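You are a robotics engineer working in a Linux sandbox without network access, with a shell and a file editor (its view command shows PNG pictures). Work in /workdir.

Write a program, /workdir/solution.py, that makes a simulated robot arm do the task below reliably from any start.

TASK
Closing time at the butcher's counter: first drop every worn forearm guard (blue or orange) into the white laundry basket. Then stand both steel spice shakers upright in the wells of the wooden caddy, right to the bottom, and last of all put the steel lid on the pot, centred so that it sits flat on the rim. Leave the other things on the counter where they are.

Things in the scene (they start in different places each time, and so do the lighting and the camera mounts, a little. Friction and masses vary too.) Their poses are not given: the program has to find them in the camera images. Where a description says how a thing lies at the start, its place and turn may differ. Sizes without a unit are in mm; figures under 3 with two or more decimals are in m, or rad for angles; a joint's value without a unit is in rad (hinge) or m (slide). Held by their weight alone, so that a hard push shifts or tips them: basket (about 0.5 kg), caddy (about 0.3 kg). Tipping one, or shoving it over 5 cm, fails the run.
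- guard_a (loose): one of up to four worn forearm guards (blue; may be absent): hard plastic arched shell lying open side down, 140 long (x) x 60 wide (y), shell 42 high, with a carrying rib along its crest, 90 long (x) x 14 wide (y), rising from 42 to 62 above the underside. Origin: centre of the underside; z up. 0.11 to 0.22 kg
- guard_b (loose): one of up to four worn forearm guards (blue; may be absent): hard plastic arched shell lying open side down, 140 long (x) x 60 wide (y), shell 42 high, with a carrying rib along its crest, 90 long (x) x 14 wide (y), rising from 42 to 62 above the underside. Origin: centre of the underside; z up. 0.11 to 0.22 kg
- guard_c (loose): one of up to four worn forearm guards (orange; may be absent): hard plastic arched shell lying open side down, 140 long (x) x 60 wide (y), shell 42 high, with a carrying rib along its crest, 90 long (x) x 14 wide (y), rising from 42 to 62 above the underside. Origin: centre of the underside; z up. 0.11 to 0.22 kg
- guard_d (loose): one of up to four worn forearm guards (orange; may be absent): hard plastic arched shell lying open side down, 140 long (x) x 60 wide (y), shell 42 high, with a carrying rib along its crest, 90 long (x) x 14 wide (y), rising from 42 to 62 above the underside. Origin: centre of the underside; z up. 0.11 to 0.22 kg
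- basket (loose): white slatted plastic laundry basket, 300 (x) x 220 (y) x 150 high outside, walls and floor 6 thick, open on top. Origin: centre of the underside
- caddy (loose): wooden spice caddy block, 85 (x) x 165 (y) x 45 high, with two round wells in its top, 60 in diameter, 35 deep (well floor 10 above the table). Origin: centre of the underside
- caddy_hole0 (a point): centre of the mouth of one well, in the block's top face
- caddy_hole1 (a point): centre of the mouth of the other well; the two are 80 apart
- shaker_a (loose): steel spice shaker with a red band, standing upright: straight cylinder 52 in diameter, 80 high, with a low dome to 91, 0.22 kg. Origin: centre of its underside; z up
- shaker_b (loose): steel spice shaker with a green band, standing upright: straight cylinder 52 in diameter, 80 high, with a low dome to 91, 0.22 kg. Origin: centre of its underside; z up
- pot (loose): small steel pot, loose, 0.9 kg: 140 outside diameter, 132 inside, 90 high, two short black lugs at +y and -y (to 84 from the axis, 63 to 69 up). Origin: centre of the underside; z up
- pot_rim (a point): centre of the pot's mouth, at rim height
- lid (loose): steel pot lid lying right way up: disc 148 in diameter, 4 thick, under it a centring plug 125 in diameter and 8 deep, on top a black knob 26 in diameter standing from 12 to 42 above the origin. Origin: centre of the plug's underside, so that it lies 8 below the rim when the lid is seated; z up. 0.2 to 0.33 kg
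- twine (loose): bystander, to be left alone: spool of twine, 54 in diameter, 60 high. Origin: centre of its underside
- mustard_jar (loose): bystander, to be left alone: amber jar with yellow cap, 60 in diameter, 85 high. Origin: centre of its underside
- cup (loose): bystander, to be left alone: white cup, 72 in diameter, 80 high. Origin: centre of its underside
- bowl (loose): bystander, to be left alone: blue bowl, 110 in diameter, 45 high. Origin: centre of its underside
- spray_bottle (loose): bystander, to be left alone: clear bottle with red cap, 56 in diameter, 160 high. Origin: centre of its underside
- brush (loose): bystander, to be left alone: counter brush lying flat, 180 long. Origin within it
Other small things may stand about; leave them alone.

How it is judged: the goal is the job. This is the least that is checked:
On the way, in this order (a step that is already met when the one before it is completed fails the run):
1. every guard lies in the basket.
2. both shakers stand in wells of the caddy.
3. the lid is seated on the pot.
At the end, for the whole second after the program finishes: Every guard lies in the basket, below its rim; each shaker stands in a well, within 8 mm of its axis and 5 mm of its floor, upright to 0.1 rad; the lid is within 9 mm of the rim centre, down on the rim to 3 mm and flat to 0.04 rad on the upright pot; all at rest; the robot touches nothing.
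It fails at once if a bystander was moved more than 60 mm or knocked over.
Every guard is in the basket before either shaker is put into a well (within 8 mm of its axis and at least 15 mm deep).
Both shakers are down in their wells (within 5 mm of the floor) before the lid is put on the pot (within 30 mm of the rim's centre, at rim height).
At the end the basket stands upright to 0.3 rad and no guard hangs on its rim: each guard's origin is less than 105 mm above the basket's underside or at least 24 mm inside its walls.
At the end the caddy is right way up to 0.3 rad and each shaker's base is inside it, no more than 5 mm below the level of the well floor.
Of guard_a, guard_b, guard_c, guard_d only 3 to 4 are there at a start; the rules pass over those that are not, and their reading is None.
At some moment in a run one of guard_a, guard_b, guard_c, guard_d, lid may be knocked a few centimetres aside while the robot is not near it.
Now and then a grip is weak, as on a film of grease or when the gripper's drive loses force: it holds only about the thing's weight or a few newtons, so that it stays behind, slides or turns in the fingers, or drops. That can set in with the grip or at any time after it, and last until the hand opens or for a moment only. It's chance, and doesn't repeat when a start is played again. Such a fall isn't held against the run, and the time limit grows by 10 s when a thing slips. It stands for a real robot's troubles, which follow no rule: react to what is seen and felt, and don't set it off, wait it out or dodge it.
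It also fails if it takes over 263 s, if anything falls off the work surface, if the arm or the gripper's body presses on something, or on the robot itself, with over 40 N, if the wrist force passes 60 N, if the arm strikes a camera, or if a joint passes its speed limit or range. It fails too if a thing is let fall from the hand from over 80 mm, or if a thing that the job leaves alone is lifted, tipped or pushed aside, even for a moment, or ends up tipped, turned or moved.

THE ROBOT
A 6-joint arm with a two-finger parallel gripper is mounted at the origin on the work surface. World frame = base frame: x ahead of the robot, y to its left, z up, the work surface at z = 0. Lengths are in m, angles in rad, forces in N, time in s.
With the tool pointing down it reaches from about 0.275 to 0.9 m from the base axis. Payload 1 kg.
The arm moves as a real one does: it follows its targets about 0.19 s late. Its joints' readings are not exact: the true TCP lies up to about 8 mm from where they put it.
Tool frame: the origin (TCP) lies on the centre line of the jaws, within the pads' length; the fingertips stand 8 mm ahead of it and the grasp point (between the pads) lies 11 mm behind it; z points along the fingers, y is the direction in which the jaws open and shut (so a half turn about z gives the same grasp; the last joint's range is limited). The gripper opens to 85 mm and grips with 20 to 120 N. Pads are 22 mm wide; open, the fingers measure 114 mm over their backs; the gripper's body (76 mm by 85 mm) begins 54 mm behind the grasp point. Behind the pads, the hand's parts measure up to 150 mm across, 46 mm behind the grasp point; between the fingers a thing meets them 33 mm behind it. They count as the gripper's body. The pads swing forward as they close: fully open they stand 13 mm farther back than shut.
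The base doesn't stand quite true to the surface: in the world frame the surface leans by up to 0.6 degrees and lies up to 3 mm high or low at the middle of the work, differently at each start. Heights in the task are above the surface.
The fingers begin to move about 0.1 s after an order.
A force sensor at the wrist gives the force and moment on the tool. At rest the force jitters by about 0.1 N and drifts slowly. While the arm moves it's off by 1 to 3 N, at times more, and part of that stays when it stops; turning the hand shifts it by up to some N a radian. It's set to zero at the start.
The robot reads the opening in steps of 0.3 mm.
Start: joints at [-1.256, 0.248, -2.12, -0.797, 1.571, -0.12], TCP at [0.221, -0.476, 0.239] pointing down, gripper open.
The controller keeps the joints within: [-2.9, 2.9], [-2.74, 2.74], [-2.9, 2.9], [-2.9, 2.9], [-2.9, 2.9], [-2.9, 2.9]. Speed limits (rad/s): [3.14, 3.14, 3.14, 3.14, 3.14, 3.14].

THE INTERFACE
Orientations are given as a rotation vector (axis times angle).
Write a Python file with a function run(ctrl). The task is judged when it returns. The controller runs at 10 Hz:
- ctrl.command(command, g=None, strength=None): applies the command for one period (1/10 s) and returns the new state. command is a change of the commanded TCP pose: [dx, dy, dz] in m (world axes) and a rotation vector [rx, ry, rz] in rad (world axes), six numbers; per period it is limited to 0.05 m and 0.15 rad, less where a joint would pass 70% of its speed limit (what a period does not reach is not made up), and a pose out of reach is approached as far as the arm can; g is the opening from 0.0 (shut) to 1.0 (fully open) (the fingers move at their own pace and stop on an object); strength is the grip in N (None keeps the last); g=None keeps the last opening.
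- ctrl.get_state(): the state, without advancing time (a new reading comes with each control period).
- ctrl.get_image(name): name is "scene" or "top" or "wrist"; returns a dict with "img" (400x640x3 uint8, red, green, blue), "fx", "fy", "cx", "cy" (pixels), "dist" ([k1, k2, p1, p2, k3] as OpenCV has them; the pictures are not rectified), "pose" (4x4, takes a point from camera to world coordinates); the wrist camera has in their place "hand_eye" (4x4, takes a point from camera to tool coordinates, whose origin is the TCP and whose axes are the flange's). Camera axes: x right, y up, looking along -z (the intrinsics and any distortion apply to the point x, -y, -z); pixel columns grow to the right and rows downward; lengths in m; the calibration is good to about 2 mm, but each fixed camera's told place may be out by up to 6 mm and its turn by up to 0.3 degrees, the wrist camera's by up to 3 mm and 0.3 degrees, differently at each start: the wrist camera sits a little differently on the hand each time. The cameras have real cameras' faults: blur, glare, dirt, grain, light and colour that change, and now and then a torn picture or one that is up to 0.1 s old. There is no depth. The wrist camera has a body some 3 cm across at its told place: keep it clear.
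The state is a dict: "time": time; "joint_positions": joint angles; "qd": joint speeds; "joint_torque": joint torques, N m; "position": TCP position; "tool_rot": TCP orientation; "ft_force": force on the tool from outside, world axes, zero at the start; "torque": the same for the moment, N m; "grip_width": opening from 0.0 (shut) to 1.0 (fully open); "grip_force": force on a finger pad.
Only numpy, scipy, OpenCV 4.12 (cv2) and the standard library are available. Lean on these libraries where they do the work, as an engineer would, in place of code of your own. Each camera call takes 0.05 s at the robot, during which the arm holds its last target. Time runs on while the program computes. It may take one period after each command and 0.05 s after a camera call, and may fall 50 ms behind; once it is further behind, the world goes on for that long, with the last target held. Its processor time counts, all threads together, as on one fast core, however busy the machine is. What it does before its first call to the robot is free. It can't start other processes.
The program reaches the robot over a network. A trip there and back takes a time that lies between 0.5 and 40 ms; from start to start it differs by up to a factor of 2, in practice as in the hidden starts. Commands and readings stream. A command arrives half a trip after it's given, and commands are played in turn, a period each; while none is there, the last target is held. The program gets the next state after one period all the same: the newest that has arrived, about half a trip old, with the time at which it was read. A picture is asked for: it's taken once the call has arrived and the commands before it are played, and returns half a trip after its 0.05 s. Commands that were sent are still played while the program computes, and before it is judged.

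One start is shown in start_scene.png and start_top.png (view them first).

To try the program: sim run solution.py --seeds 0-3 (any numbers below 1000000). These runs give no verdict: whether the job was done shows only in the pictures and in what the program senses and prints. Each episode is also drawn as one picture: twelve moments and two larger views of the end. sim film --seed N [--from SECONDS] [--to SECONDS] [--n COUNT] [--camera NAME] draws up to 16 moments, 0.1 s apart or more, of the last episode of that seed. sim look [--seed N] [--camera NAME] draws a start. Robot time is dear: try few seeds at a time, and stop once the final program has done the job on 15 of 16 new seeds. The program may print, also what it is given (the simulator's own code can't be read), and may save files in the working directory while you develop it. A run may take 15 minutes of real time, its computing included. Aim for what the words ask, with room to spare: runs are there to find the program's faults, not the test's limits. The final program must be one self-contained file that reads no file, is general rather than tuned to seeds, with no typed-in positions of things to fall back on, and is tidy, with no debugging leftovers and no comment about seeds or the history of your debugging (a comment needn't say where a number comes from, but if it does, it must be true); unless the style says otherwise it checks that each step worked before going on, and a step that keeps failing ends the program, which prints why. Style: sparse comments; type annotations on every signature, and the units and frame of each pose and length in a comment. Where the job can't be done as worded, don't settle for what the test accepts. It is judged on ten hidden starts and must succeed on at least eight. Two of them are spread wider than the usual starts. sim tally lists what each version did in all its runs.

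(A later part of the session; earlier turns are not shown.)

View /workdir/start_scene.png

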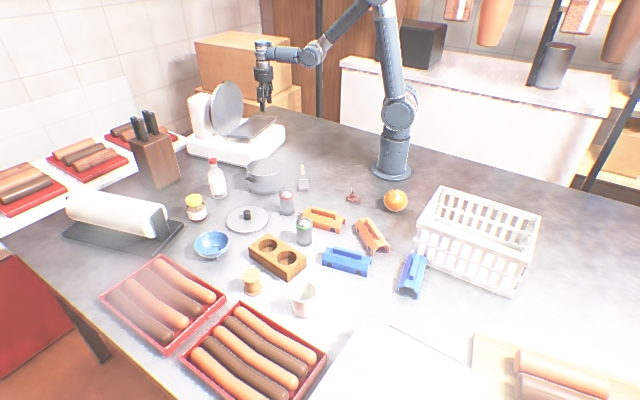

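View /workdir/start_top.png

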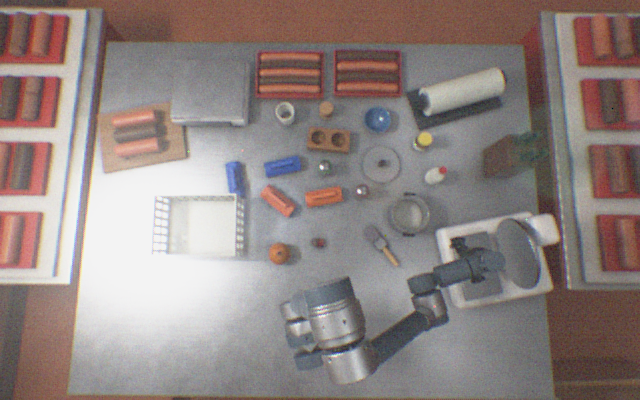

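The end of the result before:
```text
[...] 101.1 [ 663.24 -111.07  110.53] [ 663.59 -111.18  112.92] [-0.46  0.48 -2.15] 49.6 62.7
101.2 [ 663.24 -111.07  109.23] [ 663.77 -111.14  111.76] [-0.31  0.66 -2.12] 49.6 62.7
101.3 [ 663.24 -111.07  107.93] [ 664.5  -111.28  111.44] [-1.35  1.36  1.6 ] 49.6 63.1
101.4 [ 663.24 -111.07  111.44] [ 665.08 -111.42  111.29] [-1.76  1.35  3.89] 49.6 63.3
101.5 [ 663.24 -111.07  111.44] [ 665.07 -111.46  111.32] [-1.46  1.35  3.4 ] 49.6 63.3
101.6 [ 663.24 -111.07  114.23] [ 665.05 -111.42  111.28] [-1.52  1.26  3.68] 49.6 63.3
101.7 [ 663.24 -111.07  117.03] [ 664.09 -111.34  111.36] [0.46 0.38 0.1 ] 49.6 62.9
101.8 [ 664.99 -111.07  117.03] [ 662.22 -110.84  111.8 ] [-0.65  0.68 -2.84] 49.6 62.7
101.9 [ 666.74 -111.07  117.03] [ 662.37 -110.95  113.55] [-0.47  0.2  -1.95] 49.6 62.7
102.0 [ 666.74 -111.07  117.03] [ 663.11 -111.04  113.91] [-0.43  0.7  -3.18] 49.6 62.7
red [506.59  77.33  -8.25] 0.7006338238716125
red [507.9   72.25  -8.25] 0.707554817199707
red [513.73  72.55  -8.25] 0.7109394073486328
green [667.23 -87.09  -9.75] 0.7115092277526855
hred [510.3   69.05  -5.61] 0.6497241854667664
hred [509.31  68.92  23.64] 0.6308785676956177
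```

```bash
cd /workdir; cat > t2.py <<'E'
from off import *
from scipy.optimize import minimize
r=Run(12); ims=pickle.load(open('data/c11.pkl','rb'))[6:]
def mk(i):
    n,ds,st,(tag,q,yaw)=ims[i]; T=pose(st['position']); T[:3,:3]=Rotation.from_rotvec(st['tool_rot']).as_matrix()
    return View(ds,T@ds[0]['hand_eye'],[apply(T,p) for p in hand_parts(st['grip_width']*.085)])
def model(g):
    def m(eye):
        top,bottom,inner=circle(g[0],g[3]),circle(g[0],g[2]),circle(g[1],g[3]); near=facing(top,eye)
        return np.concatenate([top[~near],bottom[near],inner[facing(inner,8*eye)]*[[1],[-1]]])
    return m
cases=[(mk(7),[507.9,72.2,-8]),(mk(18),[508,69,-8]),(r.v(29),[447,-222.6,-1]),(r.v(30),[660.5,-103,64]),(r.v(34),[660.5,-103,64])]
for ro in (.026,.0264,.0268):
 for ri in (.0238,.0242,.0246):
  for h in (.004,.005,.006):
    o=[fit(v,model((ro,ri,.079-h,.079)),pose(np.array(p)/1e3),span=.004,depth=.006,colour='red') for v,p in cases]
    print(ro,ri,h,*[f'{(f[:3,3]*1e3-p).round(1)} {s:.3f}' for (f,s),(v,p) in zip(o,cases)])
E
python3 t2.py
```

```text
0.026 0.0238 0.004 [ 0.8 -0.   3.7] 0.709 [3.7 0.4 4.5] 0.634 [ 0.  -0.9  4.5] 0.712 [ 0.6 -3.3  4.1] 0.611 [ 0.6 -3.6  5.2] 0.604
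0.026 0.0238 0.005 [ 0.8 -0.   3.7] 0.707 [3.7 0.4 4.5] 0.648 [ 0.  -0.8  4.5] 0.710 [ 0.5 -3.   3.8] 0.609 [ 0.6 -3.5  5.2] 0.602
0.026 0.0238 0.006 [ 0.8 -0.   3.7] 0.706 [3.1 0.3 3.7] 0.616 [ 0.  -0.7  4.1] 0.709 [ 0.6 -2.7  3.4] 0.582 [ 0.5 -2.9  4.5] 0.581
0.026 0.0242 0.004 [ 0.5 -0.   2.6] 0.701 [3.3 0.2 4.1] 0.609 [ 0.  -0.4  3. ] 0.706 [ 0.5 -2.9  3.8] 0.580 [ 0.6 -3.1  4.9] 0.579
0.026 0.0242 0.005 [ 0.5 -0.   2.6] 0.702 [3.  0.2 3.7] 0.626 [ 0.  -0.4  3. ] 0.707 [ 0.5 -2.7  3.8] 0.605 [ 0.5 -2.8  4.5] 0.602
0.026 0.0242 0.006 [ 0.4 -0.   2.2] 0.702 [2.9 0.2 3.7] 0.643 [ 0.  -0.4  3. ] 0.708 [ 0.5 -2.5  3.4] 0.607 [ 0.5 -2.6  4.1] 0.605
0.026 0.0246 0.004 [ 0.2 -0.   1.5] 0.669 [ 1.6 -0.1  2.2] 0.599 [ 0.  -0.1  1.9] 0.678 [ 0.2 -1.1  1.9] 0.541 [ 0.1 -1.2  2.6] 0.538
0.026 0.0246 0.005 [ 0.1 -0.   1.9] 0.673 [2.5 0.1 3.4] 0.609 [ 0.  -0.1  1.9] 0.682 [ 0.2 -1.9  2.6] 0.569 [ 0.3 -2.2  3.8] 0.572
0.026 0.0246 0.006 [ 0.  -0.   1.5] 0.677 [2.3 0.  3. ] 0.634 [ 0.  -0.1  1.9] 0.684 [ 0.2 -1.8  2.6] 0.598 [ 0.2 -1.9  3.4] 0.599
0.0264 0.0238 0.004 [ 0.4 -0.   0.7] 0.698 [3.2 0.2 3.4] 0.627 [ 0.  -0.3  1.1] 0.702 [ 0.4 -2.7  3. ] 0.606 [ 0.4 -2.7  3.8] 0.603
0.0264 0.0238 0.005 [ 0.3 -0.   0.4] 0.694 [2.8 0.2 3. ] 0.621 [ 0.  -0.3  1.1] 0.699 [ 0.3 -2.4  2.6] 0.587 [ 0.3 -2.5  3.4] 0.576
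0.0264 0.0238 0.006 [ 0.3 -0.   0.4] 0.691 [2.5 0.1 2.6] 0.586 [ 0.  -0.3  1.1] 0.696 [ 0.3 -2.1  2.2] 0.553 [ 0.3 -2.4  3.4] 0.540
0.0264 0.0242 0.004 [ 0.1  0.  -0. ] 0.709 [2.8 0.  3. ] 0.641 [ 0.  -0.1  0.4] 0.713 [ 0.3 -2.1  2.2] 0.609 [ 0.3 -2.4  3.4] 0.602
0.0264 0.0242 0.005 [ 0.  0. -0.] 0.708 [ 2.2 -0.1  2.2] 0.633 [ 0.  -0.1  0.4] 0.711 [ 0.3 -2.   2.2] 0.610 [ 0.3 -2.2  3.4] 0.603
0.0264 0.0242 0.006 [ 0.  0. -0.] 0.707 [ 2.1 -0.1  2.2] 0.635 [ 0.  0. -0.] 0.709 [ 0.2 -1.7  1.9] 0.593 [ 0.1 -1.8  2.6] 0.586
0.0264 0.0246 0.004 [-0.3  0.  -1.1] 0.699 [ 1.9 -0.2  1.9] 0.592 [-0.   0.3 -1.1] 0.706 [ 0.2 -1.6  1.9] 0.574 [ 0.2 -1.7  2.6] 0.573
0.0264 0.0246 0.005 [-0.4 -0.1 -1.5] 0.700 [ 1.9 -0.2  1.9] 0.624 [-0.   0.3 -1.1] 0.706 [ 0.1 -1.4  1.5] 0.601 [ 0.1 -1.7  2.6] 0.600
0.0264 0.0246 0.006 [-0.4  0.  -1.5] 0.701 [ 1.5 -0.2  1.5] 0.642 [-0.   0.3 -1.1] 0.707 [ 0.1 -1.3  1.5] 0.608 [ 0.1 -1.3  2.2] 0.607
0.0268 0.0238 0.004 [-0.1  0.  -2.3] 0.672 [2.7 0.2 2.6] 0.623 [-0.   0.  -1.5] 0.676 [ 0.2 -2.   1.9] 0.577 [ 0.2 -2.2  2.6] 0.577
0.0268 0.0238 0.005 [-0.1  0.  -2.3] 0.667 [2.3 0.3 2.2] 0.585 [-0.   0.2 -2.3] 0.672 [ 0.1 -1.8  1.5] 0.540 [ 0.3 -2.1  2.6] 0.536
0.0268 0.0238 0.006 [-0.1  0.  -2.3] 0.661 [ 1.9 -0.1  1.5] 0.525 [-0.   0.2 -1.9] 0.668 [ 0.3 -1.8  1.5] 0.497 [-1.9  4.  -4.5] 0.473
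0.0268 0.0242 0.004 [-0.4  0.  -3. ] 0.699 [ 2.2 -0.2  1.9] 0.621 [-0.   0.5 -2.6] 0.703 [-0.1 -1.6  1.1] 0.608 [ 0.  -1.8  2.2] 0.605
0.0268 0.0242 0.005 [-0.5  0.  -3.4] 0.697 [ 1.7 -0.2  1.1] 0.627 [-0.   0.5 -3. ] 0.701 [-0.  -1.2  0.8] 0.592 [ 0.1 -1.5  1.9] 0.589
0.0268 0.0242 0.006 [-0.5  0.  -3.4] 0.694 [ 1.3 -0.2  0.7] 0.598 [-0.   0.5 -3. ] 0.699 [-0.1 -0.9  0.4] 0.561 [ 0.  -1.1  1.5] 0.548
0.0268 0.0246 0.004 [-0.7  0.  -3.8] 0.709 [ 1.3 -0.4  0.7] 0.623 [-0.   0.7 -3.4] 0.713 [ 0.  -1.1  0.8] 0.605 [ 0.1 -1.4  1.9] 0.600
0.0268 0.0246 0.005 [-0.8  0.  -4.1] 0.708 [ 1.  -0.4  0.4] 0.626 [-0.   0.8 -3.8] 0.712 [-0.1 -0.8  0.4] 0.611 [-0.1 -1.   1.5] 0.603
0.0268 0.0246 0.006 [-0.8  0.  -3.8] 0.707 [ 1.  -0.4  0.4] 0.631 [-0.   0.8 -3.8] 0.711 [-0.1 -0.5  0. ] 0.597 [-0.2 -0.8  1.1] 0.592
```

```bash
cd /workdir; python3 - <<'E'
s=open('solution.py').read()
def rep(a,b):
    global s
    assert s.count(a)==1,(s.count(a),a)
    s=s.replace(a,b)
def block(start,end,new):
    global s
    i=s.index(start); j=s.index(end,i); s=s[:i]+new+s[j:]

rep('''GUARD_HALF, GUARD_HEIGHT, RIB_WIDTH = np.array([0.07, 0.03]), 0.062, 0.014
''','''GUARD_HALF, GUARD_HEIGHT, CREST, RIB_HALF = np.array([0.07, 0.03]), 0.062, 0.042, (0.045, 0.007)
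ARCH = np.array([(-0.03, 0), (-0.03, 0.025), (-0.014, CREST),
                 (0.014, CREST), (0.03, 0.025), (0.03, 0)])  # y, z
RIB = np.array([(-0.0065, CREST), (-0.0065, GUARD_HEIGHT),
                (0.0065, GUARD_HEIGHT), (0.0065, CREST)])  # y, z
TUMBLES = (2.11, -2.11, np.pi / 2, -np.pi / 2, np.pi)  # rad about x: how a fallen guard can rest
''')
block('def guard_model','def basket_model','''def unblocked(point: Array, eye: Array) -> bool:
    """Whether the eye sees a point of the guard's cross-section (both y, z)."""
    starts, ends = np.vstack([ARCH[:-1], RIB[:-1]]), np.vstack([ARCH[1:], RIB[1:]])
    walls, ray, gap = ((v[..., 0] + 1j * v[..., 1]) for v in (ends - starts, eye - point, starts - point))
    cross = (np.conj(ray) * walls).imag + 1e-12
    along_ray, along_wall = (np.conj(gap) * walls).imag / cross, (np.conj(gap) * ray).imag / cross
    return not np.any((along_ray > 0.005) & (along_wall > 0) & (along_wall < 1))


def guard_model(eye: Array) -> Array:
    edges = []
    for section, corners, x in ((ARCH, ARCH, GUARD_HALF[0]), (RIB, RIB[1:3], RIB_HALF[0])):
        edges += [polyline([(-x, *corner), (x, *corner)], 0.005)
                  for corner in corners if unblocked(corner, eye[1:])]
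        edges += [polyline([(end, *a), (end, *b)], 0.002)
                  for a, b in zip(section, section[1:]) for end in (-x, x)
                  if unblocked((a + b) / 2, eye[1:])]
    return np.concatenate(edges)


def guard_resting(place: Array, roll: float) -> Array:
    """A guard rolled by roll (rad) about its length, centred on place and resting on its x-y plane."""
    rolled = pose(lean=(roll, 0))
    corners = apply(rolled, np.insert(np.vstack([ARCH, RIB]), 0, 0, axis=1))
    middle = (corners[:len(ARCH), 1].max() + corners[:len(ARCH), 1].min()) / 2
    return place @ shifted(rolled, (0, -middle, -corners[:, 2].min()))


''')
rep('''def pot_model''','''def lying_shaker_model(eye: Array) -> Array:
    rings = [circle(SHAKER_RADIUS, z, count=60) for z in (0, BAND_BOTTOM, BAND_TOP)]
    graze = np.arccos(SHAKER_RADIUS / np.linalg.norm(eye[:2]))
    sides = [SHAKER_RADIUS * np.array([np.cos(a), np.sin(a)])
             for a in np.arctan2(eye[1], eye[0]) + np.array([-graze, graze])]
    return np.concatenate([*(ring[facing(ring, eye)] for ring in rings),
                           *(polyline([(*side, 0), (*side, BAND_BOTTOM)], 0.002) for side in sides)])


def pot_model''')
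rep('''def spot_lid(''','''def spot_lying_shaker(views: Sequence[View], grid: Grid, colour: str, z: float) -> list[Array]:
    """Poses, either way round, of a shaker whose band shows as a stripe."""
    plan = colour_plan(views, grid, colour, z + 1.7 * SHAKER_RADIUS)
    score, yaws = bar_map(plan, grid, (0.022, 0.0035), 0.014)
    lying = pose((0, 0, SHAKER_RADIUS), lean=(np.pi / 2, 0)) @ pose((0, 0, -BAND_BOTTOM - 0.0025))
    return [at @ pose(yaw=flip) @ lying
            for at in peaks(score * in_reach(grid), grid, z, 0.2, 2, yaws=yaws) for flip in (0, np.pi)]


def spot_knob(views: Sequence[View], grid: Grid, z: float) -> Array:
    return patch_map(views, grid, "dark", (0, KNOB_RADIUS - 0.002), z + KNOB_TOP)


def spot_lid(''')
rep('''    knob = patch_map(views, grid, "dark", (0, KNOB_RADIUS - 0.002), z + KNOB_TOP)
    score = ring_map(views, grid, LID_RADIUS, z + LID_TOP) + 0.3 * np.clip(knob, 0, 0.6)
''','''    knob = np.clip(knob_map(views, grid, z), 0, 0.6)
    score = ring_map(views, grid, LID_RADIUS, z + LID_TOP) + 0.3 * knob
''')
s=s.replace('def spot_knob','def knob_map')
rep('''    centre = apply(guess, edges[:, 0].mean(0))
    offsets, directions = apply(guess, edges[:, 0]) - centre, edges[:, 1] @ guess[:3, :3].T
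''','''    points, directions = apply(guess, edges[:, 0]), edges[:, 1] @ guess[:3, :3].T
    centre = np.array([*points[:, :2].mean(0), points[:, 2].max()])
    offsets = points - centre
''')
rep('''        points = offsets[::every] @ turned + (centre + moves[:, :3] @ sight)[:, None]
        pixels = view.project(points)
        dx, dy = cv2.split(view.project(points + 1e-3''','''        moved = offsets[::every] @ turned + (centre + moves[:, :3] @ sight)[:, None]
        pixels = view.project(moved)
        dx, dy = cv2.split(view.project(moved + 1e-3''')
rep('''    moves = np.array(list(product(*(np.arange(-n, n + 1) for n in counts)))) * steps
''','''    counts = counts.astype(int)
    moves = (np.indices(2 * counts + 1).reshape(6, -1).T - counts) * steps
''')
rep('''    counts = np.ceil(np.array([span, span, depth, tilt, tilt, turn]) / steps - 1e-6)
    counts = counts.astype(int)
''','''    counts = np.ceil(np.array([span, span, depth, tilt, tilt, turn]) / steps - 1e-6).astype(int)
''')
rep("(2 * counts + 1).astype(int)","2 * counts + 1")
block('    def creep(','    def work_fingers','''    def creep(self, stages: Sequence[tuple[float, float]], limit: float = 3.0,
              way: Vector = (0, 0, -1)) -> float:
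        """Advance along way (world) by each distance (m) at its speed (m/s), until a contact of
        limit (N). Returns the distance (m) covered."""
        start, rest, way = self.target, np.array(self.state["ft_force"]), np.asarray(way)
        strides = []
        for distance, speed in stages:
            count = int(np.ceil(max(distance, 0) / (speed * PERIOD)))
            strides += [distance / max(count, 1)] * count
        for stride in [*strides, 0, 0, 0]:
            self.step(shifted(self.target, stride * way))
            force = self.state["ft_force"] - rest
            if -force @ way > limit or np.linalg.norm(force) > limit + 7:
                self.step(shifted(self.target, ((self.tool - self.target)[:3, 3] @ way) * way))
                self.step()
                break
        return float((self.target - start)[:3, 3] @ way)

''')
block('class Job:','def run(ctrl: Any)','''class Job:
    def __init__(self, ctrl: Any) -> None:
        self.arm = Arm(ctrl)
        self.surface = 0.0  # m, world z of the work surface as the arm reads it
        self.things: dict[str, Block] = {}
        self.bystanders: list[Block] = []
        self.cover = np.zeros(len(SLOTS))  # share of each slot that guards take up
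        self.free_wells = list(WELLS)
        self.fine_grid = Grid(*WORK_AREA, 0.0025)
        self.coarse_grid = Grid(*WORK_AREA, 0.004)

    def note(self, text: str) -> None:
        print(f"{self.arm.state['time']:6.1f} s  {text}")

    def run(self) -> None:
        top, scene = self.arm.view("top"), self.arm.view("scene")
        self.arm.rise(0.36)
        views = [*self.survey(), top]
        self.map_counter(views)
        self.find_basket([*views, scene])
        self.calibrate()
        self.stow_guards(views)
        self.stand_shaker("red shaker", "green shaker")
        self.stand_shaker("green shaker", "red shaker")
        self.close_pot()

    # -- looking

    def obstacles(self, *but: str) -> list[Block]:
        return [block for name, block in self.things.items() if name not in but] + self.bystanders

    def hover(self, point: Vector, yaw: float, height: float = SAFE_HEIGHT, attempt: int = 0) -> View:
        """A wrist view of a point (m, world), the TCP at height (m) above the surface.

        Later attempts look from a little aside, to get round glare and dirt on the lens.
        """
        z = self.surface + height + 0.015 * attempt
        ahead = CAMERA_PLACE[0] - 0.2 * (z - CAMERA_PLACE[2] - point[2])
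        aside = (0, 0.05, -0.05)[attempt % 3]
        goal = pose([*point[:2], z], yaw) @ pose((-ahead, CAMERA_PLACE[1] + aside, 0)) @ DOWN
        polar = to_polar(goal)
        polar[1], polar[3] = np.clip(polar[1], 0.29, 0.85), np.clip(polar[3], *TWIST_RANGE)
        self.arm.rise(self.surface + SAFE_HEIGHT)
        self.arm.arrive(from_polar(polar), FULL_OPENING)
        return self.arm.view()

    def easy_yaw(self, thing: Array, turn: float = 0.0) -> float:
        """The tool yaw (rad), turn from the thing's or opposite, that needs least wrist travel."""
        azimuth = azimuth_of(thing)
        twists = [wrap(yaw_of(thing) + turn + flip - azimuth) for flip in (0, np.pi)]
        now = to_polar(self.arm.target)[3]
        return azimuth + min((t for t in twists if abs(t) < 2.2), key=lambda t: abs(t - now / 2))

    def survey(self) -> list[View]:
        """Views straight down from an arc over the counter, starting at its nearer end."""
        azimuths = np.linspace(-0.68, 0.96, 5)
        self.arm.rise(self.surface + SAFE_HEIGHT)
        views = []
        for azimuth in azimuths[::-1] if self.arm.target[1, 3] > 0 else azimuths:
            lean = 0.3 * np.array([np.sin(azimuth), -np.cos(azimuth)])
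            self.arm.arrive(from_polar([azimuth, 0.53, 0.52, 0, *lean]), FULL_OPENING)
            views.append(self.arm.view())
        return views

    def map_counter(self, views: Sequence[View]) -> None:
        grid, z = self.fine_grid, self.surface
        lids = spot_lid(views, grid, z)
        pots = [p for p in spot_pot(views, grid, z) if not lids or apart(p, lids[0]) > 0.12]
        seen = {
            "lid": (lids, KNOB_TOP, LID_RADIUS),
            "pot": (pots, POT_HEIGHT, LUG_RADIUS),
            "caddy": (spot_caddy(views, grid, z), CADDY_HEIGHT, 0.0, CADDY_HALF),
        }
        for name, colour in BANDS.items():
            seen[name] = (spot_shaker(views, grid, colour, z), SHAKER_HEIGHT, SHAKER_RADIUS)
        for name, (poses, *shape) in seen.items():
            if not poses:
                raise Failure(f"cannot find the {name}")
            self.things[name] = Block(poses[0], *shape)
        self.bystanders = [
            block for block in spot_bystanders(views, grid, z)
            if min(t.distance(block.frame[None, :3, 3]) for t in self.things.values()) > 0.015]

    def find_basket(self, views: Sequence[View]) -> None:
        score, yaws = basket_map(views, self.coarse_grid, self.surface + BASKET_HEIGHT)
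        found = peaks(score, self.coarse_grid, self.surface, 0.15, yaws=yaws)
        if not found:
            raise Failure("cannot find the basket")
        self.things["basket"] = Block(found[0], BASKET_HEIGHT, half=BASKET_HALF)

    def examine(self, name: str, model: Model, yaw: float, height: float = SAFE_HEIGHT,
                depth: float = 0.012, turn: float = 0.0) -> tuple[Array, View]:
        """Measure a thing's pose from above, the TCP at height (m); also returns the view."""
        thing, tried = self.things[name], []
        for attempt in range(3):
            view = self.hover(apply(thing.frame, (0, 0, thing.height)), yaw, height, attempt)
            found, score = fit(view, model, thing.frame, 0.014 + 0.008 * attempt, depth, turn)
            tried.append((score, found, view))
            if score > 0.38:
                break
        score, found, view = max(tried, key=lambda result: result[0])
        if score < 0.25:
            raise Failure(f"cannot measure the {name}")
        thing.frame = found
        return found, view

    def calibrate(self) -> None:
        """Find the wrist camera's sideways offset from two views of the caddy, turned far apart."""
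        azimuth = azimuth_of(self.things["caddy"].frame)
        places, axes = [], []
        for twist in (1.3, -1.3):
            caddy, _ = self.examine("caddy", caddy_model, azimuth + twist, depth=0.018, turn=0.12)
            places.append(caddy[:3, 3])
            axes.append(self.arm.tool[:2, :2])
        offset = np.linalg.solve(axes[0] - axes[1], (places[1] - places[0])[:2])
        if np.linalg.norm(offset) < 0.008:
            self.arm.camera_offset[:2] = offset
        self.surface = float(np.mean(places, axis=0)[2])

    # -- handling

    def choose(self, tools: Sequence[Array], opening: float, blocks: Sequence[Block],
               near: Array) -> Array:
        """Of some tool poses, one with room for the hand at an opening (m), like the pose near."""
        points, wanted = hand_points(opening), to_polar(near)

        def merit(tool: Array) -> float:
            room = min(clearance(tool @ pose((0, 0, -back)), points, blocks) for back in (0, 0.04))
            polar = to_polar(tool)
            return (min(room, 0.018) - 0.001 * abs(polar[3] - wanted[3])
                    - 0.02 * np.linalg.norm(polar[4:] - wanted[4:]) - 0.1 * apart(tool, near))
        usable = list(filter(within_wrist_range, tools))
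        if not usable:
            raise Failure("no grasp lies within the wrist's range")
        return max(usable, key=merit)

    def pick(self, grasp: Array, opening: float, least: float, most: float) -> bool:
        """Approach a tool pose at an opening (m) and grip a thing least to most (m) wide."""
        arm, standoff = self.arm, 0.038
        ready = grasp @ pose((0, 0, -standoff))
        arm.move(shifted(ready, (0, 0, max(arm.target[2, 3] - ready[2, 3], 0))), opening)
        arm.move(ready)
        arm.settle(0.02)
        covered = arm.creep([(standoff - 0.006, 0.032), (0.006, 0.02)], 4.0, grasp[:3, 2])
        if covered > standoff - 0.007 and arm.grip(least, most):
            return True
        arm.work_fingers(opening)
        arm.move(ready)
        return False

    def in_hand(self, model: Model, expected: Array, depth: float, colour: str = "") -> Array | None:
        """The held thing's pose, sought within depth (m) of the expected one; both tool frame."""
        view, tool = self.arm.view(), self.arm.tool
        found, score = fit(view, model, tool @ expected, 0.008, depth, colour=colour)
        if score < 0.25:
            return None
        # Seen from so near, a shift of 2 mm is within the camera's error.
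        shift = (np.linalg.inv(tool) @ found - expected)[:3, 3]
        return shifted(expected, shift - np.clip(shift, -0.002, 0.002))

    def below_hand(self) -> Array:
        """The pose on the surface under the TCP."""
        return pose([*self.arm.tool[:2, 3], self.surface], yaw_of(self.arm.tool))

    # -- guards

    def outside_basket(self, guard: Array) -> bool:
        """Whether a guard lies beside the basket or hangs on its rim."""
        basket = self.things["basket"]
        return basket.distance(guard[None, :3, 3] * (1, 1, 0)) > (
            -0.04 if guard[2, 3] > self.surface + 0.09 else 0)

    def find_guards(self, views: Sequence[View], height: float = 0.0) -> list[tuple[str, Array]]:
        """Colour and pose of what may be guards at height (m), the nearest to the basket first."""
        basket, caddy = self.things["basket"].frame, self.things["caddy"].frame
        guards = [(colour, at) for colour in ("blue", "orange")
                  for at in spot_guards(views, self.coarse_grid, colour, self.surface + height)
                  if self.outside_basket(at) and (colour == "blue" or apart(at, caddy) > 0.04)]
        return sorted(guards, key=lambda guard: apart(guard[1], basket))

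    def inspect_basket(self) -> None:
        yaw = self.easy_yaw(self.things["basket"].frame, np.pi / 2)
        basket, view = self.examine("basket", basket_model, yaw, 0.46, turn=0.08)
        grid, z = Grid.around(basket, 0.2, 0.004), basket[2, 3] + 0.03
        filled = sum(colour_plan([view], grid, colour, z) for colour in ("blue", "orange"))
        x, y, _ = np.moveaxis(apply(np.linalg.inv(basket), grid.points(z)), 2, 0)
        self.cover = np.array([filled[(np.abs(x - slot) < 0.033) & (np.abs(y) < 0.1)].sum()
                               for slot in SLOTS]) * grid.step ** 2 / (4 * GUARD_HALF.prod())

    def stow_guards(self, views: Sequence[View]) -> None:
        guards, dismissed = self.find_guards(views), []
        expected = int(np.clip(len(guards), 3, 4))
        self.inspect_basket()
        for _ in range(TRIES):
            dismissed += [at for colour, at in guards if not self.stow_guard(colour, at)]
            self.inspect_basket()
            views = self.survey()
            guards = self.find_guards(views)
            if self.cover.sum() > expected - 0.7:
                guards = [(colour, at) for colour, at in guards
                          if all(apart(at, other) > 0.02 for other in dismissed)]
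            elif not guards:
                guards = self.find_guards(views, 0.05) or self.find_guards(views, 0.11)
            if not guards:
                self.note("no guard is left outside the basket")
                return
        raise Failure("a guard is still outside the basket")

    def fit_guard(self, view: View, spot: Array) -> tuple[Array, float]:
        found = fit(view, guard_model, spot, turn=0.12)
        if found[1] > 0.5:
            return found
        others = [fit(view, guard_model, guard_resting(spot, roll), 0.012, 0.006, 0.08)
                  for roll in TUMBLES]
        askew = fit(view, guard_model, shifted(spot, (0, 0, 0.01)), 0.006, 0.024, 0.04, 0.4)
        return max([found, *others, (askew[0], askew[1] - 0.04)], key=lambda result: result[1])

    def locate_guard(self, colour: str, guess: Array) -> Array | None:
        """The pose of a guard outside the basket near a guess, if there is one."""
        height, attempt = max(SAFE_HEIGHT, guess[2, 3] - self.surface + 0.17), 0
        for _ in range(TRIES):
            view = self.hover(apply(guess, (0, 0, 0.04)), self.easy_yaw(guess), height, attempt)
            spots = spot_guards([view], Grid.around(guess, 0.2, 0.003), colour, guess[2, 3])
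            spots = sorted(filter(self.outside_basket, spots), key=lambda at: apart(at, guess))
            if spots and apart(spots[0], guess) > 0.025:
                guess = spots[0]
                continue
            if spots:
                found, score = self.fit_guard(view, spots[0])
                if score > 0.45 - 0.05 * attempt:
                    return found
            attempt += 1
            if attempt > (2 if spots else 1):
                break
        return None

    def guard_grasp(self, guard: Array) -> tuple[Array, float, float]:
        """A tool pose for gripping a guard, the width (m) gripped, and its roll (rad) when level."""
        quarter = round(np.arctan2(guard[2, 1], guard[2, 2]) / (np.pi / 2))
        roll = quarter * np.pi / 2
        if quarter == 0:
            point, width = (0, 0, 0.055), 2 * RIB_HALF[1]
        elif abs(quarter) == 1:  # on its side: between the crest and the upper wall's free edge
            point, width = (0, quarter * 0.0165, CREST / 2), CREST
        else:
            point, width = (0, 0, 0.018), 2 * GUARD_HALF[1]
        centre = guard @ pose(point, lean=(-roll, 0))
        sideways = (0, -0.12, 0.12, -0.24, 0.24) if quarter == 0 else (0,)
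        grasps = [centre @ pose((along, 0, 0), flip, (side, pitch)) @ DOWN
                  for along, flip, side, pitch in product(
                      (0, -0.012, 0.012, -0.025, 0.025), (0, np.pi), sideways, (0, -0.25, 0.25))]
        near = min(grasps[0], grasps[len(sideways) * 3],
                   key=lambda tool: abs(to_polar(tool)[3] - to_polar(self.arm.target)[3]))
        return self.choose(grasps, width + 0.02, self.obstacles(), near), width, roll

    def stow_guard(self, colour: str, guess: Array) -> bool:
        """Put the guard near a guessed pose into the basket; False if none is found there."""
        for attempt in range(TRIES):
            guard = self.locate_guard(colour, guess)
            if guard is None:
                return attempt > 0
            grasp, width, roll = self.guard_grasp(guard)
            try:
                if self.pick(grasp, width + 0.02, 0.002 if roll else width - 0.006, width + 0.008):
                    self.drop_in_basket(np.linalg.inv(grasp) @ guard, roll)
                    self.note(f"{colour} guard dropped into the basket")
                    return True
                self.note(f"no firm grip on the {colour} guard")
            except Slipped:
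                self.note(f"the {colour} guard slipped")
                guess = self.below_hand()
                if self.things["basket"].distance(guess[None, :3, 3]) < 0.03:
                    self.inspect_basket()
        return True

    def drop_in_basket(self, held: Array, roll: float) -> None:
        """Lower the held guard (pose in the tool frame) into the freest slot, rolled by roll (rad)."""
        arm, basket = self.arm, self.things["basket"].frame
        index = int(np.argmin(np.maximum(self.cover, 0.06)))
        # Beside a wall the hand leans inward, to keep the knuckles clear of the rim.
        lean = -0.25 * np.sign(SLOTS[index]) * (abs(SLOTS[index]) > 0.05)
        place = (SLOTS[index], 0, BASKET_WALL + 0.012 + GUARD_HALF[1] * abs(lean))
        tools = [guard_resting(basket @ pose(place, yaw, (0, lean)), roll) @ np.linalg.inv(held)
                 for yaw in (np.pi / 2, -np.pi / 2)]
        twist = to_polar(arm.target)[3]
        release = min(filter(within_wrist_range, tools), key=lambda t: abs(to_polar(t)[3] - twist))
        above = shifted(release, (0, 0, BASKET_HEIGHT + 0.025))
        arm.rise(max(above[2, 3], arm.target[2, 3] + 0.06))
        arm.move(above)
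        arm.settle(0.1)
        now = self.in_hand(guard_model, held, 0.006)
        as_planned = now is not None and np.abs(now - held).max() < 0.005
        margin = 0.0 if as_planned and not roll and self.cover[index] < 0.06 else 0.075
        arm.move(shifted(release, (0, 0, margin)))
        arm.settle(0.03)
        if margin:
            arm.creep([(margin, 0.03)])
        arm.work_fingers(min(arm.opening + 0.02, FULL_OPENING))
        self.cover[index] += 1
        arm.rise(self.surface + SAFE_HEIGHT)

    # -- round things: shakers and lid

    def round_grasp(self, centre: Array, opening: float, but: Sequence[str], yaw: float) -> Array:
        """A roomy tool pose down the z axis of centre, jaws level, as near to yaw as may be."""
        turns = yaw - yaw_of(centre) + np.arange(36) * np.pi / 18
        tools = [centre @ pose(yaw=turn) @ DOWN for turn in turns]
        level = [tool for tool in tools if abs(tool[2, 1]) < 0.1]
        return self.choose(level, opening, self.obstacles(*but), tools[0])

    def carry(self, name: str, held: Array, goal: Array) -> None:
        """Carry a round thing (pose held, tool frame) to a tool pose, no higher than is needed."""
        arm = self.arm
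        underside = apply(held, circle(self.things[name].radius, 0, count=24)[:, 0])
        points = np.vstack([hand_points(arm.opening), underside])
        start, blocks = arm.target, self.obstacles(name)
        lowest = max(goal[2, 3], start[2, 3] + 0.02)
        for z in lowest + np.arange(0, 0.2, 0.015):
            ends = [shifted(end, (0, 0, z - end[2, 3])) for end in (start, goal)]
            path = between(*ends, np.linspace(0, 1, 25))
            if min(clearance(tool, points, blocks) for tool in path) > 0.016:
                break
        arm.rise(z)
        arm.move(ends[1])
        if z > goal[2, 3]:
            arm.move(goal)
        arm.settle(0.03)

    def insert(self, held: Array, seat: Vector, depth: float) -> bool:
        """Lower the held thing (pose in the tool frame) to its seat (m, world), depth (m) deep."""
        arm, standoff = self.arm, 0.007
        goal = shifted(arm.target, seat - (arm.target @ held)[:3, 3])
        for aside in ((0, 0), (0.004, 0), (-0.004, 0), (0, 0.004), (0, -0.004)):
            above = shifted(goal, (*aside, depth + standoff))
            arm.move(above)
            arm.settle(0.01)
            covered = arm.creep([(standoff + 0.006, 0.014), (depth - 0.011, 0.028), (0.012, 0.012)])
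            if covered > standoff + max(depth / 2, depth - 0.008):
                return True
            arm.move(above)
        return False

    def set_down(self, name: str, held: Array, tool: Array, opening: float) -> None:
        """Put the held thing (pose in the tool frame) down at a tool pose; open to opening (m)."""
        self.carry(name, held, shifted(tool, (0, 0, 0.035)))
        self.arm.creep([(0.043, 0.02)])
        self.arm.work_fingers(opening)

    def transfer(self, name: str, model: Model, height: float, width: float, release: Array,
                 depth: float) -> None:
        """Grip a round thing width (m) across, the TCP height (m) above its origin, and seat it.

        release is the tool pose at which it would sit in its seat, which is depth (m) deep.
        Afterwards the thing's pose is a guess at where it has ended up.
        """
        thing, opening = self.things[name], width + 0.018
        grasp = self.round_grasp(thing.frame @ pose((0, 0, height)), opening, [name], yaw_of(release))
        if not self.pick(grasp, opening, width - 0.007, width + 0.005):
            self.note(f"no firm grip on the {name}")
            return
        held = np.linalg.inv(grasp) @ thing.frame
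        seat = release[:3, 3] - (0, 0, height)
        try:
            self.carry(name, held, shifted(release, (0, 0, depth + 0.03)))
            now = self.in_hand(model, held, 0.018, BANDS.get(name, ""))
            if now is not None and self.insert(now, seat, depth):
                self.arm.work_fingers(opening)
                thing.frame = pose(seat)
            else:
                self.note(f"the {name} does not go in: setting it down")
                spot = self.free_spot(name, thing.frame)
                self.set_down(name, held, spot @ pose((0, 0, height), yaw_of(grasp)) @ DOWN, opening)
                thing.frame = spot
        except Slipped:
            self.note(f"the {name} slipped")
            thing.frame = self.below_hand()

    def free_spot(self, name: str, near: Array) -> Array:
        """A pose on the surface, close to near, with room for a round thing."""
        grid = Grid.around(near, 0.16, 0.02)
        cells = grid.points(self.surface)
        radius = np.linalg.norm(cells, axis=2)
        blocks, needed = self.obstacles(name), self.things[name].radius + 0.03

        def merit(point: Array) -> float:
            room = min(block.distance(point[None]) for block in blocks)
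            return min(room, needed) - 0.1 * np.linalg.norm(point - near[:3, 3])
        return pose(max(cells[(radius > 0.38) & (radius < 0.72)], key=merit, default=near[:3, 3]))

    def track(self, name: str, yaw: float, height: float,
              find: Callable[[View, Array], Array | None],
              spot: Callable[[Sequence[View]], list[Array]]) -> View:
        """Look for a thing where it is thought to be, then wherever a survey shows it.

        find measures it in a close view, given a guess; spot gives guesses from survey views.
        """
        thing = self.things[name]

        def look(guess: Array, attempts: int) -> View | None:
            for attempt in range(attempts):
                point = apply(guess, (0, 0, thing.height / 2))
                view = self.hover(point, yaw, height, attempt)
                found = find(view, guess)
                if found is not None and apart(found, guess) > 0.035:
                    view = self.hover(apply(found, (0, 0, thing.height / 2)), yaw, height)
                    found = find(view, found)
                if found is not None:
                    thing.frame = found
                    return view
            return None
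        view = look(thing.frame, 2)
        for guess in [] if view else spot(self.survey()):
            view = view or look(guess, 2)
        if view is None:
            raise Failure(f"cannot find the {name}")
        return view

    # -- shakers

    def locate_shaker(self, name: str, yaw: float) -> View:
        colour, z = BANDS[name], self.surface

        def find(view: View, guess: Array) -> Array | None:
            grid = Grid.around(guess, 0.15, 0.002)
            for spot in spot_shaker([view], grid, colour, z + 0.015):
                found, score = fit(view, shaker_model, spot, 0.008, 0.036, colour=colour)
                if score > 0.45:
                    return found
            fits = [fit(view, lying_shaker_model, spot, 0.008, 0.006, 0.12)
                    for spot in spot_lying_shaker([view], grid, colour, z)]
            found, score = max(fits, key=lambda result: result[1], default=(None, 0))
            return found if score > 0.35 else None

        def spot(views: Sequence[View]) -> list[Array]:
            return (spot_shaker(views, self.fine_grid, colour, z)
                    + spot_lying_shaker(views, self.fine_grid, colour, z)[::2])
        return self.track(name, yaw, SAFE_HEIGHT, find, spot)

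    def set_upright(self, name: str) -> None:
        """Grip a lying shaker with the hand at a slant, swing it upright and stand it down."""
        arm, thing, opening = self.arm, self.things[name], 2 * SHAKER_RADIUS + 0.022
        heading = np.arctan2(thing.frame[1, 2], thing.frame[0, 2])
        middle = pose(apply(thing.frame, (0, 0, 0.058)), heading)
        grasps = [middle @ pose(lean=(0, np.pi / 4)) @ pose((0, 0, -0.003), flip) @ DOWN
                  for flip in (0, np.pi)]
        grasp = self.choose(grasps, opening, self.obstacles(name), arm.target)
        if not self.pick(grasp, opening, 0.044, 0.058):
            self.note(f"no firm grip on the lying {name}")
            return
        held, spot = np.linalg.inv(grasp) @ thing.frame, self.free_spot(name, thing.frame)
        tools = [spot @ pose(yaw=turn) @ np.linalg.inv(held) for turn in np.arange(24) * np.pi / 12]
        tool = self.choose(tools, opening, self.obstacles(name), grasp)
        try:
            arm.rise(self.surface + 0.15)
            arm.move(shifted(tool, (0, 0, self.surface + 0.17 - tool[2, 3])))
            arm.move(shifted(tool, (0, 0, 0.025)))
            arm.settle(0.02)
            arm.creep([(0.035, 0.018)])
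            arm.work_fingers(opening)
            arm.move(arm.target @ pose((0, 0, -0.05)))
            thing.frame = spot
        except Slipped:
            self.note(f"the {name} slipped")
            thing.frame = self.below_hand()

    def well_of(self, name: str, view: View) -> float | None:
        """y (m, caddy frame) of the well in which the view shows a shaker to stand, if any."""
        caddy, shaker = self.things["caddy"], self.things[name].frame
        if apart(caddy.frame, shaker) > 0.06 or shaker[2, 2] < 0.99:
            return None
        found, score = fit(view, caddy_model, caddy.frame, 0.008, 0.0, 0.08)
        base = apply(np.linalg.inv(found if score > 0.3 else caddy.frame), shaker[:3, 3])
        return next((y for y in self.free_wells if np.hypot(base[0], base[1] - y) < 0.007
                     and base[2] < WELL_FLOOR + 0.008), None)

    def stand_shaker(self, name: str, other: str) -> None:
        height, width = 0.056, 2 * SHAKER_RADIUS
        caddy = self.things["caddy"].frame
        well = min(self.free_wells, key=lambda y: (
            apart(caddy @ pose((0, y, 0)), self.things[name].frame)
            - apart(caddy @ pose((0, y, 0)), self.things[other].frame)))
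        seated = pose((0, well, WELL_FLOOR + height))
        yaw = yaw_of(self.round_grasp(caddy @ seated, width + 0.018, [name, "caddy"],
                                      self.easy_yaw(caddy, np.pi / 2)))
        caddy, _ = self.examine("caddy", caddy_model, yaw, turn=0.08)
        for attempt in range(TRIES + 2):
            taken = self.well_of(name, self.locate_shaker(name, yaw))
            if taken is not None:
                self.free_wells.remove(taken)
                self.note(f"{name} stands in a well")
                return
            if attempt > TRIES:
                break
            if self.things[name].frame[2, 2] < 0.5:
                self.set_upright(name)
                continue
            if attempt:
                caddy, _ = self.examine("caddy", caddy_model, yaw, turn=0.16)
            release = pose((caddy @ seated)[:3, 3], yaw) @ DOWN
            self.transfer(name, shaker_model, height, width, release, CADDY_HEIGHT - WELL_FLOOR)
        raise Failure(f"the {name} does not go into a well")

    # -- lid

    def locate_lid(self, yaw: float) -> View:
        levels = (self.surface, self.surface + POT_HEIGHT - PLUG_DEPTH)

        def find(view: View, guess: Array) -> Array | None:
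            grid = Grid.around(guess, 0.17, 0.002)
            fits = []
            for z in sorted(levels, key=lambda level: abs(level - guess[2, 3])):
                fits += [fit(view, lid_model, spot) for spot in spot_lid([view], grid, z)[:1]]
                if fits and fits[-1][1] > 0.55:
                    return fits[-1][0]
            z = float(np.mean(levels))
            for knob in peaks(knob_map([view], grid, z), grid, z, 0.2, 2):
                found, score = fit(view, lid_model, knob, 0.006, 0.05, tilt=0.6)
                fits.append((found, score - 0.04))
            found, score = max(fits, key=lambda result: result[1], default=(None, 0))
            return found if score > 0.38 else None

        def spot(views: Sequence[View]) -> list[Array]:
            return [at for z in levels for at in spot_lid(views, self.fine_grid, z)[:1]]
        return self.track("lid", yaw, SAFE_HEIGHT + 0.03, find, spot)

    def close_pot(self) -> None:
        height, width = 0.025, 2 * KNOB_RADIUS
        yaw = azimuth_of(self.things["pot"].frame)
        pot, _ = self.examine("pot", pot_model, yaw, SAFE_HEIGHT + 0.03)
        for attempt in range(TRIES + 1):
            self.locate_lid(yaw)
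            lid, seat = self.things["lid"].frame, shifted(pot, (0, 0, POT_HEIGHT - PLUG_DEPTH))
            if apart(lid, seat) < 0.0045 and abs(lid[2, 3] - seat[2, 3]) < 0.0035:
                self.note("lid sits on the pot")
                return
            if attempt == TRIES:
                break
            if attempt and apart(lid, pot) > 0.1:
                pot, _ = self.examine("pot", pot_model, yaw, SAFE_HEIGHT + 0.03)
                seat = shifted(pot, (0, 0, POT_HEIGHT - PLUG_DEPTH))
            release = pose(seat[:3, 3] + (0, 0, height), yaw) @ DOWN
            self.transfer("lid", lid_model, height, width, release, PLUG_DEPTH)
        raise Failure("the lid does not sit on the pot")


''')
rep('''def wrap(''','''def azimuth_of(frame: Array) -> float:
    """Bearing (rad) of a pose from the robot's base."""
    return float(np.arctan2(frame[1, 3], frame[0, 3]))


def wrap(''')
rep("    azimuth = np.arctan2(y, x)\n","    azimuth = azimuth_of(tool)\n")
rep("-2.6 < to_polar(tool)[3] < 2.35","TWIST_RANGE[0] <= to_polar(tool)[3] <= TWIST_RANGE[1]")
rep("TRIES = 4\n",'''TWIST_RANGE = (-2.6, 2.35)  # rad, tool yaw less its bearing: keeps the last joint within range
TRIES = 4
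BANDS = {"red shaker": "red", "green shaker": "green"}
''')
open('solution.py','w').write(s)
E
cat >> rec.py <<'E'
_cr=Arm.creep
def _creep(self,stages,*a,**k):
    c=_cr(self,stages,*a,**k); print(f"      creep {c*1e3:.1f} of {sum(max(d,0) for d,v in stages)*1e3:.0f}"); return c
Arm.creep=_creep
_ib=Job.inspect_basket
def _insp(self): _ib(self); self.note(f'cover {self.cover.round(2)}')
Job.inspect_basket=_insp
E
cat > t1.py <<'E'
from off import *
import time
r=Run(12)
for i,m,g,a,k,f,s in r.r['fits']:
  if m=='guard_model':
    t=time.time();f2,s2=fit(r.v(i),getattr(S,m),g,*a,**k); print(i,m,f[:3,3]*1e3,round(s,2),f2[:3,3]*1e3,round(s2,2),round(time.time()-t,2))
    if i in (11,13): print([round(fit(r.v(i),guard_model,guard_resting(g,roll),.012,.006,.08)[1],2) for roll in TUMBLES],round(time.time()-t,2)); print(fit(r.v(i),guard_model,shifted(g,(0,0,.01)),.006,.024,.04,.4),time.time()-t)
E
python3 t1.py
```

```text
11 guard_model [548.03 320.09  -4.53] 0.65 [548.13 320.24  -4.86] 0.63 0.23
[0.31, 0.32, 0.37, 0.43, 0.31] 1.17
(array([[ 1.  ,  0.06,  0.04,  0.55],
       [-0.07,  1.  ,  0.03,  0.32],
       [-0.04, -0.03,  1.  , -0.01],
       [ 0.  ,  0.  ,  0.  ,  1.  ]]), 0.6626929640769958) 4.172017335891724
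12 guard_model [380.01 557.69 193.99] 0.51 [379.88 557.95 192.49] 0.45 0.1
13 guard_model [524.35 177.15  -2.64] 0.68 [524.28 177.11  -3.36] 0.65 0.23
[0.36, 0.38, 0.39, 0.42, 0.35] 1.15
(array([[ 0.99, -0.15,  0.04,  0.52],
       [ 0.15,  0.99,  0.03,  0.18],
       [-0.04, -0.02,  1.  , -0.01],
       [ 0.  ,  0.  ,  0.  ,  1.  ]]), 0.6792482733726501) 3.7107298374176025
14 guard_model [354.62 359.72 192.14] 0.49 [354.43 359.   190.61] 0.44 0.09
16 guard_model [452.9   46.13  -4.86] 0.66 [452.21  45.99  -7.11] 0.62 0.2
17 guard_model [372.13 492.3  188.58] 0.49 [372.06 491.89 187.86] 0.41 0.09
18 guard_model [567.87   6.21  -1.89] 0.67 [567.92   6.35  -2.61] 0.61 0.24
19 guard_model [566.91   7.    -2.25] 0.69 [566.91   6.79  -2.25] 0.68 0.19
20 guard_model [360.54 426.47 187.96] 0.45 [360.67 426.23 186.46] 0.43 0.1
```

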